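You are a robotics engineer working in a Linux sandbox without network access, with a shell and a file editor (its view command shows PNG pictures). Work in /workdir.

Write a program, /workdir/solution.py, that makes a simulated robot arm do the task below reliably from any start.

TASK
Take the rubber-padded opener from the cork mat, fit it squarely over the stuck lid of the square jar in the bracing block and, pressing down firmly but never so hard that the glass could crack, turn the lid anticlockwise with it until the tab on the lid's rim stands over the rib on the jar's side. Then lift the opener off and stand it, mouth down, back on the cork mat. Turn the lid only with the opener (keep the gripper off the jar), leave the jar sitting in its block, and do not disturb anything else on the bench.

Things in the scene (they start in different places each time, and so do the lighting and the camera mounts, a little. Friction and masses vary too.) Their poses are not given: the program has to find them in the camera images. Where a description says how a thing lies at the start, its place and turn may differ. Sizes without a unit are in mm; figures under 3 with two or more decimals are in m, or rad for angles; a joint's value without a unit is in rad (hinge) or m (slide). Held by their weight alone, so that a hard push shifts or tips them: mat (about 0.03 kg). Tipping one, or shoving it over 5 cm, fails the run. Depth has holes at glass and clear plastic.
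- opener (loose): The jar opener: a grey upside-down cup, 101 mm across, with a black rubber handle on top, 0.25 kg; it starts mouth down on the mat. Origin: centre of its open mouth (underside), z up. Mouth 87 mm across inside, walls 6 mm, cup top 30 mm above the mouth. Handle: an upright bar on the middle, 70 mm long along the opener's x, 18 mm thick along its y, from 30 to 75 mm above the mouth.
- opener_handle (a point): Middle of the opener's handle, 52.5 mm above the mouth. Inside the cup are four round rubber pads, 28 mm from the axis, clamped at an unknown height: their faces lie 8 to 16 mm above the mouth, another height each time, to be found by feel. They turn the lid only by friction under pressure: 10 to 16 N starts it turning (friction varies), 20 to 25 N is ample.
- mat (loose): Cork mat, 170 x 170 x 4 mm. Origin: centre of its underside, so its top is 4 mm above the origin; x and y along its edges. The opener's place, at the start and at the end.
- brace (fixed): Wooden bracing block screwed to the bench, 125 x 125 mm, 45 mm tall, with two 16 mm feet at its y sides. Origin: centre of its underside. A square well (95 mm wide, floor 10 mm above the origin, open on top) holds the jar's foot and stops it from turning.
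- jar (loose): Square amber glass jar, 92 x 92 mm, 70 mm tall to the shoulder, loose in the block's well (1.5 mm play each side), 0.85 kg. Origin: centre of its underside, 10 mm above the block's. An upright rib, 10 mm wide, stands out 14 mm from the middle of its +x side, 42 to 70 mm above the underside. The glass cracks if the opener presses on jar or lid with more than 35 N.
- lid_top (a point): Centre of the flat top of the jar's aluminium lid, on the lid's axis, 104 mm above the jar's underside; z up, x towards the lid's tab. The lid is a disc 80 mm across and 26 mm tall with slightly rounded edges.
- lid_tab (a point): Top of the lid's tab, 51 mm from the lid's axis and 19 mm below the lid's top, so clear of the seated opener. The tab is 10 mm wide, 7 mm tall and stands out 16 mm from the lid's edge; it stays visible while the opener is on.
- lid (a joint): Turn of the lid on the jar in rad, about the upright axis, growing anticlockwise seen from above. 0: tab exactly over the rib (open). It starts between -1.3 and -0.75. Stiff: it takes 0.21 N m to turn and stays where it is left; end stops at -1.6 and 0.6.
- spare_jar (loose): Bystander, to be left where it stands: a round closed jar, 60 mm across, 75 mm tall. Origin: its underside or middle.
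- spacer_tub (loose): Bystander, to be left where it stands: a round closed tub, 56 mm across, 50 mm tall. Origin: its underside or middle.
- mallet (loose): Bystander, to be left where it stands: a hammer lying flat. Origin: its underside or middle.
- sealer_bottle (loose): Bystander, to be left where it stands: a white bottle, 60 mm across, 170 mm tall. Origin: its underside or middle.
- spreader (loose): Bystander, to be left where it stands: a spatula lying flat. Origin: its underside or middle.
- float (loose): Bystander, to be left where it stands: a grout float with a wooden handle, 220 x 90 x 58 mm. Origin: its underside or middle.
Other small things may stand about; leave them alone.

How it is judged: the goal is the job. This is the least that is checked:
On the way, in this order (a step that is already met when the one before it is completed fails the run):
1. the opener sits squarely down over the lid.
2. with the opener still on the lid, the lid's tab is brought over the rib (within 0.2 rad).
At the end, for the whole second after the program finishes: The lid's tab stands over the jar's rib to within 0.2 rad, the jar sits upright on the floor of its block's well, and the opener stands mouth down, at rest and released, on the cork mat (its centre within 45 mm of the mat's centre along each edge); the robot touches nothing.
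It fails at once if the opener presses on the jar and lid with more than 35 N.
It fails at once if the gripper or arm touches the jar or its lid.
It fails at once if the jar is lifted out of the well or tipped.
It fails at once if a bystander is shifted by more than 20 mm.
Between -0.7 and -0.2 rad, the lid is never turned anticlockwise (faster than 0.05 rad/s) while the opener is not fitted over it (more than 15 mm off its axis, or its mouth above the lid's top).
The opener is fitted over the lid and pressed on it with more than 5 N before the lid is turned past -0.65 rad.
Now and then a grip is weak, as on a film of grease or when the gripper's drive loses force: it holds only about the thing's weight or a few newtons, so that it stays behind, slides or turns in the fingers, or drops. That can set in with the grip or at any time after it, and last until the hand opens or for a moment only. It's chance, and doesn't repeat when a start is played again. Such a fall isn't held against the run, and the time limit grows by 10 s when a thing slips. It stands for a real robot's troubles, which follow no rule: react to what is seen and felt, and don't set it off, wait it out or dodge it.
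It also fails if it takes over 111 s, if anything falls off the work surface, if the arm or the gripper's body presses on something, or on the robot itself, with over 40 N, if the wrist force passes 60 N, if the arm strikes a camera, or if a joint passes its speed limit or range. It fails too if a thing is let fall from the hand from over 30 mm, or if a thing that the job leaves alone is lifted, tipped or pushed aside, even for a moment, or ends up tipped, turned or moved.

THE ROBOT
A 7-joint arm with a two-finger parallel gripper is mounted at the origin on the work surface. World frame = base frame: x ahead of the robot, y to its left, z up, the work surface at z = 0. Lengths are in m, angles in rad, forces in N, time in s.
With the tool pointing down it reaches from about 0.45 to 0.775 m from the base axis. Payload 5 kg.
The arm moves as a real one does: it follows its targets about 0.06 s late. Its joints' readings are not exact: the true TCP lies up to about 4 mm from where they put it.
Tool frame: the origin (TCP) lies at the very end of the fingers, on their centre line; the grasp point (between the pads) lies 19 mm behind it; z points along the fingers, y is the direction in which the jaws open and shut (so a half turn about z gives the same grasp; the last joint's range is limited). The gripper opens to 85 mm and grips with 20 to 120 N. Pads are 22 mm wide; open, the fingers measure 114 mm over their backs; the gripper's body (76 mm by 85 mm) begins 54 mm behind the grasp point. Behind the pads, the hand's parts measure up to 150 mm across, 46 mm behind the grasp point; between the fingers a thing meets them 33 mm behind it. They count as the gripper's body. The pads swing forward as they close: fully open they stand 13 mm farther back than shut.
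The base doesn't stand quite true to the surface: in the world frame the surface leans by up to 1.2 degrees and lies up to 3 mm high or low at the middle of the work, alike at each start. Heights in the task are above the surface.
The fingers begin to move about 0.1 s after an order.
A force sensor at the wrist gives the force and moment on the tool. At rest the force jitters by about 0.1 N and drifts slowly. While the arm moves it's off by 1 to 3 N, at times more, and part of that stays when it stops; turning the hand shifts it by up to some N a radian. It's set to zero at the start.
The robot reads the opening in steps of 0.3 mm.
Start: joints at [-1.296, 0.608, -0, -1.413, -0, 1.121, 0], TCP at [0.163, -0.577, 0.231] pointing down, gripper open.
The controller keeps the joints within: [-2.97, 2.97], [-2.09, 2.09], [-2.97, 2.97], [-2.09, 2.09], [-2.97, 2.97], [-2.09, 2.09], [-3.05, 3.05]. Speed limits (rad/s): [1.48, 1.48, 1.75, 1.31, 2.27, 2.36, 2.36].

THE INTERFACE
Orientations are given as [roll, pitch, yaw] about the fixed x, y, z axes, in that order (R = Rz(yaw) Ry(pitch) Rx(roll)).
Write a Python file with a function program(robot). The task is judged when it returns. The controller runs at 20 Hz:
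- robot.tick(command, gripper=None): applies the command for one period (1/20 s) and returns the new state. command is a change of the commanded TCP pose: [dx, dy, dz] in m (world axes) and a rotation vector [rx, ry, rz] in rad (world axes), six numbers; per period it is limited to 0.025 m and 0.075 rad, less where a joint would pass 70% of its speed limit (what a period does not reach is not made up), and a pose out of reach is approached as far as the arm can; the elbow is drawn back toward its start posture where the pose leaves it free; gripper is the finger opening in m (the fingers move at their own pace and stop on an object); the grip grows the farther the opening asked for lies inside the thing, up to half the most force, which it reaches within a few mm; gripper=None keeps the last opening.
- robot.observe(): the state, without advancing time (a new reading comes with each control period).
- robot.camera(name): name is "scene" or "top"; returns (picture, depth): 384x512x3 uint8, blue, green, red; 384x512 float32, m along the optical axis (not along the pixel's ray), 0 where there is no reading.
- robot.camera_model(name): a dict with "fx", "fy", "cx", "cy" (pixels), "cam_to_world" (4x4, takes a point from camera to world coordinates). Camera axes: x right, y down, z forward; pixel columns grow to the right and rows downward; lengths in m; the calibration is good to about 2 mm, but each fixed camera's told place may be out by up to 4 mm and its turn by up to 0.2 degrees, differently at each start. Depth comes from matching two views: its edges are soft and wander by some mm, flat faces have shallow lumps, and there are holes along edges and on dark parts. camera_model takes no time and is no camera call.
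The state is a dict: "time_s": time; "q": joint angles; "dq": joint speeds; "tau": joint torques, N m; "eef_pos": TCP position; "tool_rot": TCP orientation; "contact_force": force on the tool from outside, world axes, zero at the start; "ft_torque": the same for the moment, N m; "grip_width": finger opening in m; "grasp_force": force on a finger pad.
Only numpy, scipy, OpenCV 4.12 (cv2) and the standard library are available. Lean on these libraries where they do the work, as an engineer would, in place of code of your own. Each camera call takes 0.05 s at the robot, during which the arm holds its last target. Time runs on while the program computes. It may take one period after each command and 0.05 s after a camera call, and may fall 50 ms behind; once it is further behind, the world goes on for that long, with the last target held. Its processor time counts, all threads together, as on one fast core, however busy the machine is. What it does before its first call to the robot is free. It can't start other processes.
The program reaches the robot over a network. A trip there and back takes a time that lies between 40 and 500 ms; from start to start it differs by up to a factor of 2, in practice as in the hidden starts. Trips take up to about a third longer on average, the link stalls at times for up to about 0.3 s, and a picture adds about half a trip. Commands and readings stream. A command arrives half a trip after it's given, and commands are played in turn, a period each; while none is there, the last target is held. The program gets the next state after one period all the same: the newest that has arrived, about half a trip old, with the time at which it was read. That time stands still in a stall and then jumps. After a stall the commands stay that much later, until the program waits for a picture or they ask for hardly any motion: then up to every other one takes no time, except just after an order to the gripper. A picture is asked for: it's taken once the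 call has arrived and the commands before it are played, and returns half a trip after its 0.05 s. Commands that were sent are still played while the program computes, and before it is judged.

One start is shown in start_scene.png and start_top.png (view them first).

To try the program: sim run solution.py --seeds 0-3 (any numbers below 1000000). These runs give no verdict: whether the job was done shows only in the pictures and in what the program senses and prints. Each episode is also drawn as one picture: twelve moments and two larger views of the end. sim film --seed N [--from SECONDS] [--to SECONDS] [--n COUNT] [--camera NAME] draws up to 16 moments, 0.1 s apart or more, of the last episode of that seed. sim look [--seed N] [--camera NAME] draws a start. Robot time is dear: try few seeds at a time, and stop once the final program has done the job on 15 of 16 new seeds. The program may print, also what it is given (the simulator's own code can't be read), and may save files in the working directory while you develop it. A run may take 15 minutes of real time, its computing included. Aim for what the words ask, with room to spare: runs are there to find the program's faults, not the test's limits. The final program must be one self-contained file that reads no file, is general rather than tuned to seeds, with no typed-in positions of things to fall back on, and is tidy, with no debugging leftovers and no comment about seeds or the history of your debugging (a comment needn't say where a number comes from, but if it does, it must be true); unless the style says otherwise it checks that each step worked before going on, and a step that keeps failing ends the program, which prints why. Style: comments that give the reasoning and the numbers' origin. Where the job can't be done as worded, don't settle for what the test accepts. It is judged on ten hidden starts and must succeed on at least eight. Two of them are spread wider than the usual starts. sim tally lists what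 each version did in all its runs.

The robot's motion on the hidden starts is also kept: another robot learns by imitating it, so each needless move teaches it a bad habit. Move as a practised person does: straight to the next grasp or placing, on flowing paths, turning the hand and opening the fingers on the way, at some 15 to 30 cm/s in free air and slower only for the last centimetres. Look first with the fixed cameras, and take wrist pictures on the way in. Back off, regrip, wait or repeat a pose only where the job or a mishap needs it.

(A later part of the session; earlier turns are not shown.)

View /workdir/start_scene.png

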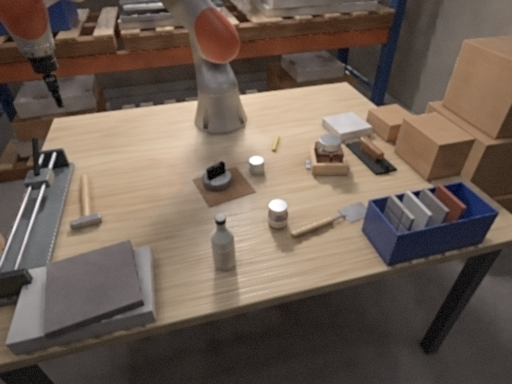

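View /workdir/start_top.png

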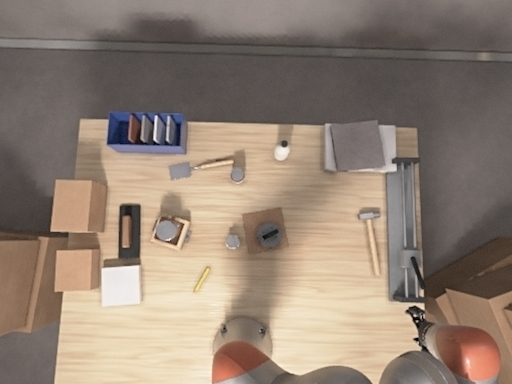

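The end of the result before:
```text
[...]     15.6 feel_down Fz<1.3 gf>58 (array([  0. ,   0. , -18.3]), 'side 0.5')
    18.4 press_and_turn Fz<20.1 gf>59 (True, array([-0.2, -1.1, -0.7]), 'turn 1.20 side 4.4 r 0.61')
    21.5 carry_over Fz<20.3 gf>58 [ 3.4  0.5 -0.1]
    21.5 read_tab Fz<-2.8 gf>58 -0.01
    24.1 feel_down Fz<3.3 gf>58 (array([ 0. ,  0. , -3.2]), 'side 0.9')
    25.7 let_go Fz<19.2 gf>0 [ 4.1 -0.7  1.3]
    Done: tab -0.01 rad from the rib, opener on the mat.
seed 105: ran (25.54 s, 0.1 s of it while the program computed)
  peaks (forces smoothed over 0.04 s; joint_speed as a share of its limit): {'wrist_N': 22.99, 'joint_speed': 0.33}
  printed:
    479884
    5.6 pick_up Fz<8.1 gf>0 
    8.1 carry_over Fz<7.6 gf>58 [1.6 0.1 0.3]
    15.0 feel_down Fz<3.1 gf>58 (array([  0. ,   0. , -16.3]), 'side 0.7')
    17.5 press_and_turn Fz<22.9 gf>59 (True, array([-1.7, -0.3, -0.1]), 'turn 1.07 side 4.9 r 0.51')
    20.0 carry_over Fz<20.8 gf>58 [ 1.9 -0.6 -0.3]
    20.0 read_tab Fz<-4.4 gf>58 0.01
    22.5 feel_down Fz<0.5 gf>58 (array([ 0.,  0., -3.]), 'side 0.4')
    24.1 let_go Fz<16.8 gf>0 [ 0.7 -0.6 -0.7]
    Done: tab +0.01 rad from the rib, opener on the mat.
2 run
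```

```bash
cd /workdir; sed -i 's/^RIM_LEAD = .*/RIM_LEAD = 0.00045          # worth up to 32 N/' solution.py; sim run solution.py --seeds 200-207 | grep -v "printed:"
```

```text
seed 200: ran (27.97 s, 0.14 s of it while the program computed)
  peaks (forces smoothed over 0.04 s; joint_speed as a share of its limit): {'wrist_N': 20.79, 'joint_speed': 0.43}
    Done: tab +0.05 rad from the rib, opener on the mat.
seed 201: ran (31.6 s, 0.05 s of it while the program computed)
  peaks (forces smoothed over 0.04 s; joint_speed as a share of its limit): {'wrist_N': 22.08, 'joint_speed': 0.34}
    The grip has slipped; taking it again.
    Done: tab +0.02 rad from the rib, opener on the mat.
seed 202: ran (30.19 s)
  peaks (forces smoothed over 0.04 s; joint_speed as a share of its limit): {'wrist_N': 21.72, 'joint_speed': 0.35}
    Done: tab -0.05 rad from the rib, opener on the mat.
seed 203: ran (27.27 s, 0.07 s of it while the program computed)
  peaks (forces smoothed over 0.04 s; joint_speed as a share of its limit): {'wrist_N': 19.64, 'joint_speed': 0.34}
    Done: tab -0.03 rad from the rib, opener on the mat.
seed 204: ran (25.95 s, 0.07 s of it while the program computed)
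  peaks (forces smoothed over 0.04 s; joint_speed as a share of its limit): {'wrist_N': 21.24, 'joint_speed': 0.35}
    Done: tab +0.00 rad from the rib, opener on the mat.
seed 205: ran (25.46 s, 0.07 s of it while the program computed)
  peaks (forces smoothed over 0.04 s; joint_speed as a share of its limit): {'wrist_N': 21.01, 'joint_speed': 0.35}
    Done: tab +0.01 rad from the rib, opener on the mat.
seed 206: ran (28.47 s, 0.06 s of it while the program computed)
  peaks (forces smoothed over 0.04 s; joint_speed as a share of its limit): {'wrist_N': 19.76, 'joint_speed': 0.32}
    Done: tab +0.02 rad from the rib, opener on the mat.
seed 207: ran (30.04 s, 0.13 s of it while the program computed)
  peaks (forces smoothed over 0.04 s; joint_speed as a share of its limit): {'wrist_N': 22.23, 'joint_speed': 0.36}
    Done: tab +0.00 rad from the rib, opener on the mat.
seed 200 drawn, picture: /workdir/pics/film_43_200.png
seed 201 drawn, picture: /workdir/pics/film_43_201.png
seed 202 drawn, picture: /workdir/pics/film_43_202.png
seed 203 drawn, picture: /workdir/pics/film_43_203.png
seed 204 drawn, picture: /workdir/pics/film_43_204.png
seed 205 drawn, picture: /workdir/pics/film_43_205.png
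seed 206 drawn, picture: /workdir/pics/film_43_206.png
seed 207 drawn, picture: /workdir/pics/film_43_207.png
8 run
```

```bash
cd /workdir; sim run solution.py --seeds 208-215 | grep -v "printed:\|drawn"; python3 -c "
import cv2,glob,numpy as np
I=[cv2.resize(cv2.imread(glob.glob(f'pics/film_*_{s}.png')[0])[830:1000,150:450],None,fx=1.65,fy=1.65,interpolation=cv2.INTER_CUBIC) for s in range(200,216)]
J=[cv2.resize(cv2.imread(glob.glob(f'pics/film_*_{s}.png')[0])[820:1010,730:1070],(495,277),interpolation=cv2.INTER_CUBIC) for s in range(200,216)]
for n,X in(('a',I),('b',J)):cv2.imwrite(n+'.png',np.vstack([np.hstack(X[i:i+4]) for i in range(0,16,4)]))"
```

View /workdir/a.png

View /workdir/b.png

```text
seed 208: ran (26.07 s, 0.09 s of it while the program computed)
  peaks (forces smoothed over 0.04 s; joint_speed as a share of its limit): {'wrist_N': 20.47, 'joint_speed': 0.35}
    Done: tab +0.03 rad from the rib, opener on the mat.
seed 209: ran (27.22 s, 0.07 s of it while the program computed)
  peaks (forces smoothed over 0.04 s; joint_speed as a share of its limit): {'wrist_N': 21.4, 'joint_speed': 0.41}
    Done: tab -0.04 rad from the rib, opener on the mat.
seed 210: ran (35.95 s, 0.05 s of it while the program computed)
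  peaks (forces smoothed over 0.04 s; joint_speed as a share of its limit): {'wrist_N': 21.08, 'joint_speed': 0.31}
    Mishap: the opener slipped out of the fingers; picking it up afresh.
    Mishap: the opener slipped out of the fingers; picking it up afresh.
    Done: tab +0.01 rad from the rib, opener on the mat.
seed 211: ran (25.65 s, 0.06 s of it while the program computed)
  peaks (forces smoothed over 0.04 s; joint_speed as a share of its limit): {'wrist_N': 18.71, 'joint_speed': 0.33}
    Done: tab -0.03 rad from the rib, opener on the mat.
seed 212: ran (28.09 s)
  peaks (forces smoothed over 0.04 s; joint_speed as a share of its limit): {'wrist_N': 20.94, 'joint_speed': 0.37}
    Mishap: the opener slipped out of the fingers; picking it up afresh.
    Done: tab +0.06 rad from the rib, opener on the mat.
seed 213: ran (26.68 s)
  peaks (forces smoothed over 0.04 s; joint_speed as a share of its limit): {'wrist_N': 22.26, 'joint_speed': 0.33}
    Done: tab +0.01 rad from the rib, opener on the mat.
seed 214: ran (29.13 s)
  peaks (forces smoothed over 0.04 s; joint_speed as a share of its limit): {'wrist_N': 20.91, 'joint_speed': 0.35}
    Done: tab +0.04 rad from the rib, opener on the mat.
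seed 215: ran (27.55 s, 0.06 s of it while the program computed)
  peaks (forces smoothed over 0.04 s; joint_speed as a share of its limit): {'wrist_N': 19.32, 'joint_speed': 0.35}
    Done: tab -0.05 rad from the rib, opener on the mat.
8 run
```

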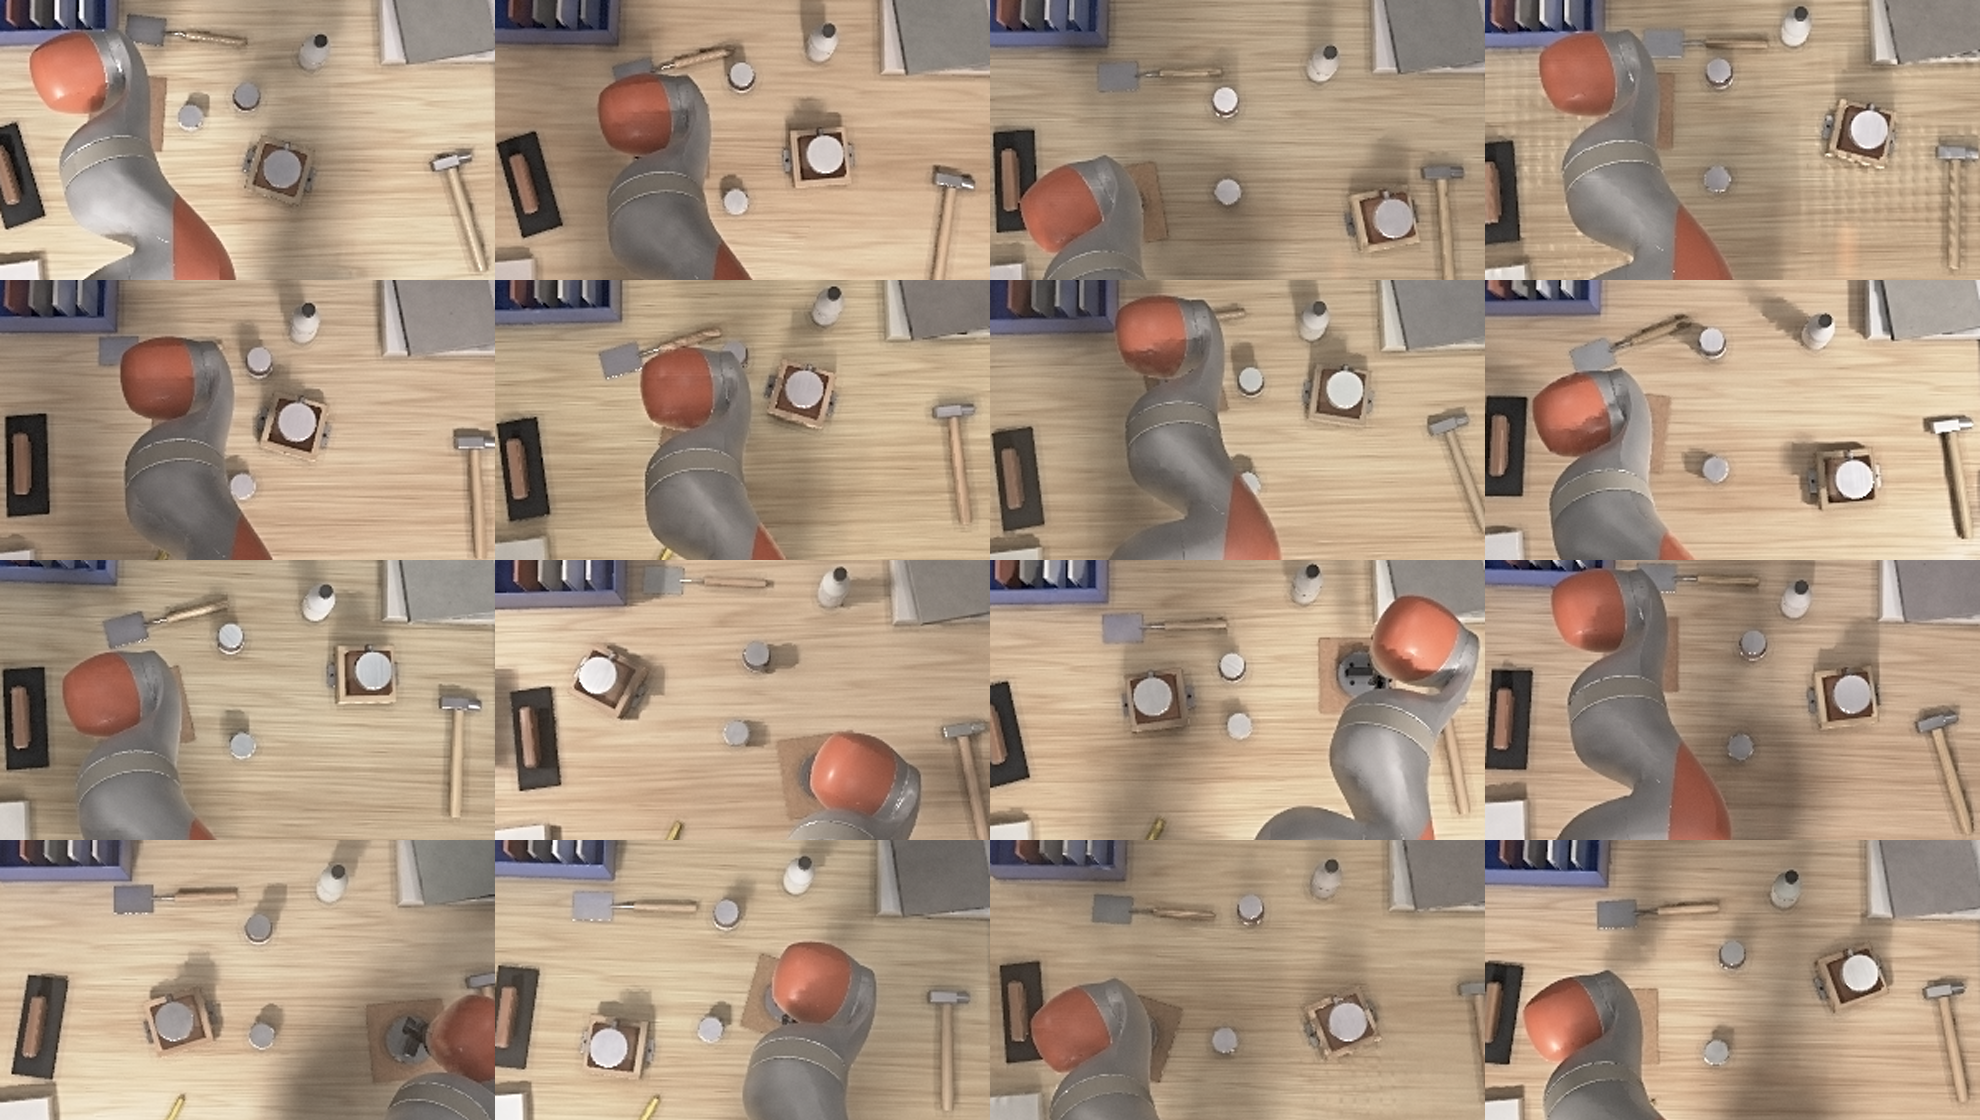

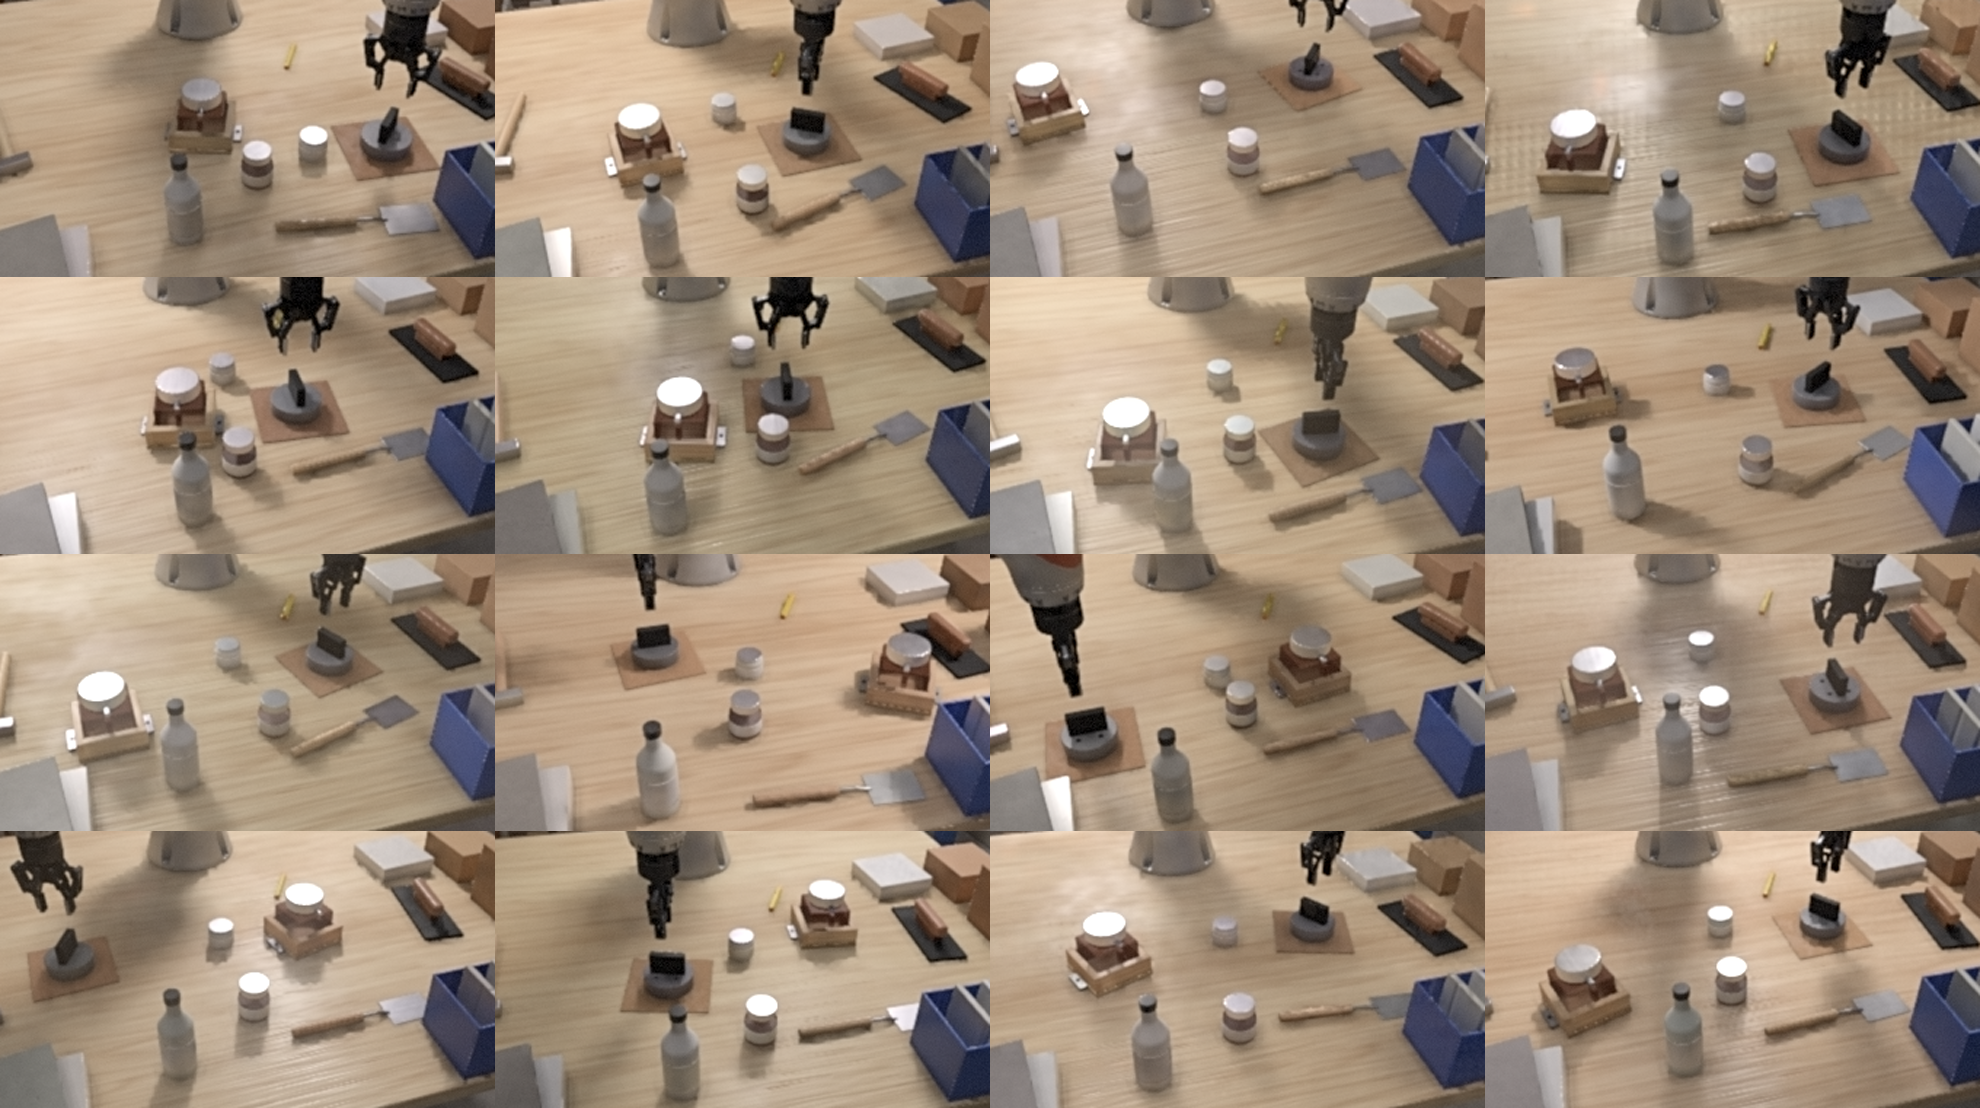

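```bash
cd /workdir; a=$(sim film --seed 210 --from 3 --to 35 --n 16 | awk '{print $2}'); b=$(sim film --seed 212 --from 3 --to 27 --n 16| awk '{print $2}'); python3 -c "
import cv2,numpy as np
cv2.imwrite('a.png',np.hstack([cv2.imread('$a'),cv2.imread('$b')]))"; sim tally | tail -25; grep -n -i "seed\|pickle\|open(" solution.py
```

View /workdir/a.png

```text
version 1, grab.py: 8 runs, on seeds 0-7; peak wrist force 0 N, highest fall 0 mm, largest shift of a thing to be left alone 0 mm
version 2, exp.py: 1 runs, on seeds 0; peak wrist force 25 N, highest fall 0 mm, largest shift of a thing to be left alone 0 mm
version 3, traced.py: 3 runs, on seeds 5-7; peak wrist force 8 N, highest fall 0 mm, largest shift of a thing to be left alone 0 mm
version 4, traced.py: 2 runs, on seeds 6-7; peak wrist force 20 N, highest fall 0 mm, largest shift of a thing to be left alone 0 mm
version 5, traced.py: 4 runs, on seeds 1-4; peak wrist force 24 N, highest fall 0 mm, largest shift of a thing to be left alone 0 mm
version 6, t_rim.py: 2 runs, on seeds 8-9; peak wrist force 18 N, highest fall 0 mm, largest shift of a thing to be left alone 0 mm
version 7, t_drop.py: 4 runs, on seeds 10-13; peak wrist force 65 N, highest fall 132 mm, largest shift of a thing to be left alone 20 mm
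version 8, traced.py: 2 runs, on seeds 20-21; peak wrist force 22 N, highest fall 0 mm, largest shift of a thing to be left alone 0 mm
version 9, traced.py: 6 runs, on seeds 100-105; peak wrist force 73 N, highest fall 0 mm, largest shift of a thing to be left alone 0 mm
version 10, grab.py: 1 runs, on seeds 105; peak wrist force 0 N, highest fall 0 mm, largest shift of a thing to be left alone 0 mm
version 11, traced.py: 2 runs, on seeds 104-105; peak wrist force 23 N, highest fall 0 mm, largest shift of a thing to be left alone 0 mm
version 12, solution.py as it stands: 16 runs, on seeds 200-215; peak wrist force 22 N, highest fall 0 mm, largest shift of a thing to be left alone 0 mm
709:    def lid_is_open(self):
744:            if square and not self.lid_is_open():
748:            if self.lid_is_open() or not square:
753:        return self.lid_is_open() and radius(self.opener.mouth - self.mat) < 0.040
```

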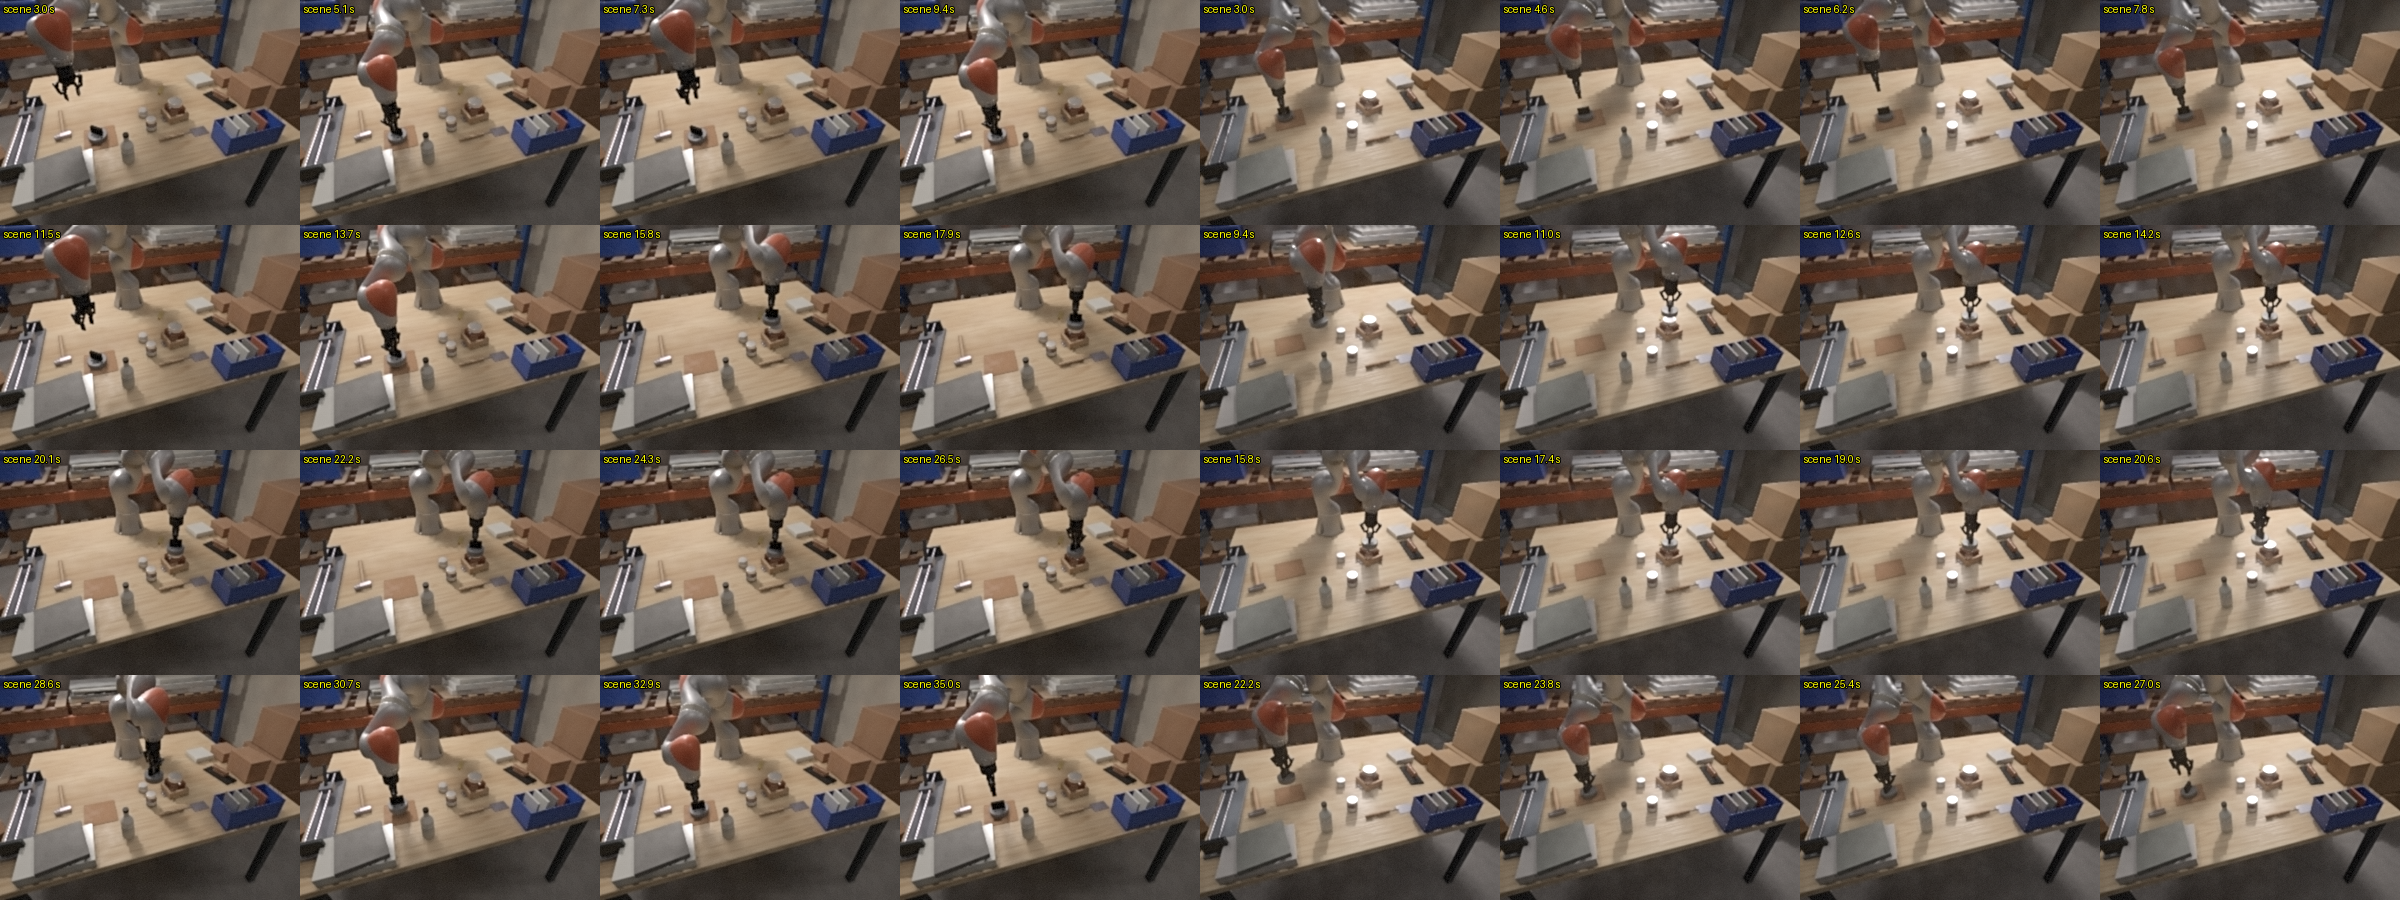

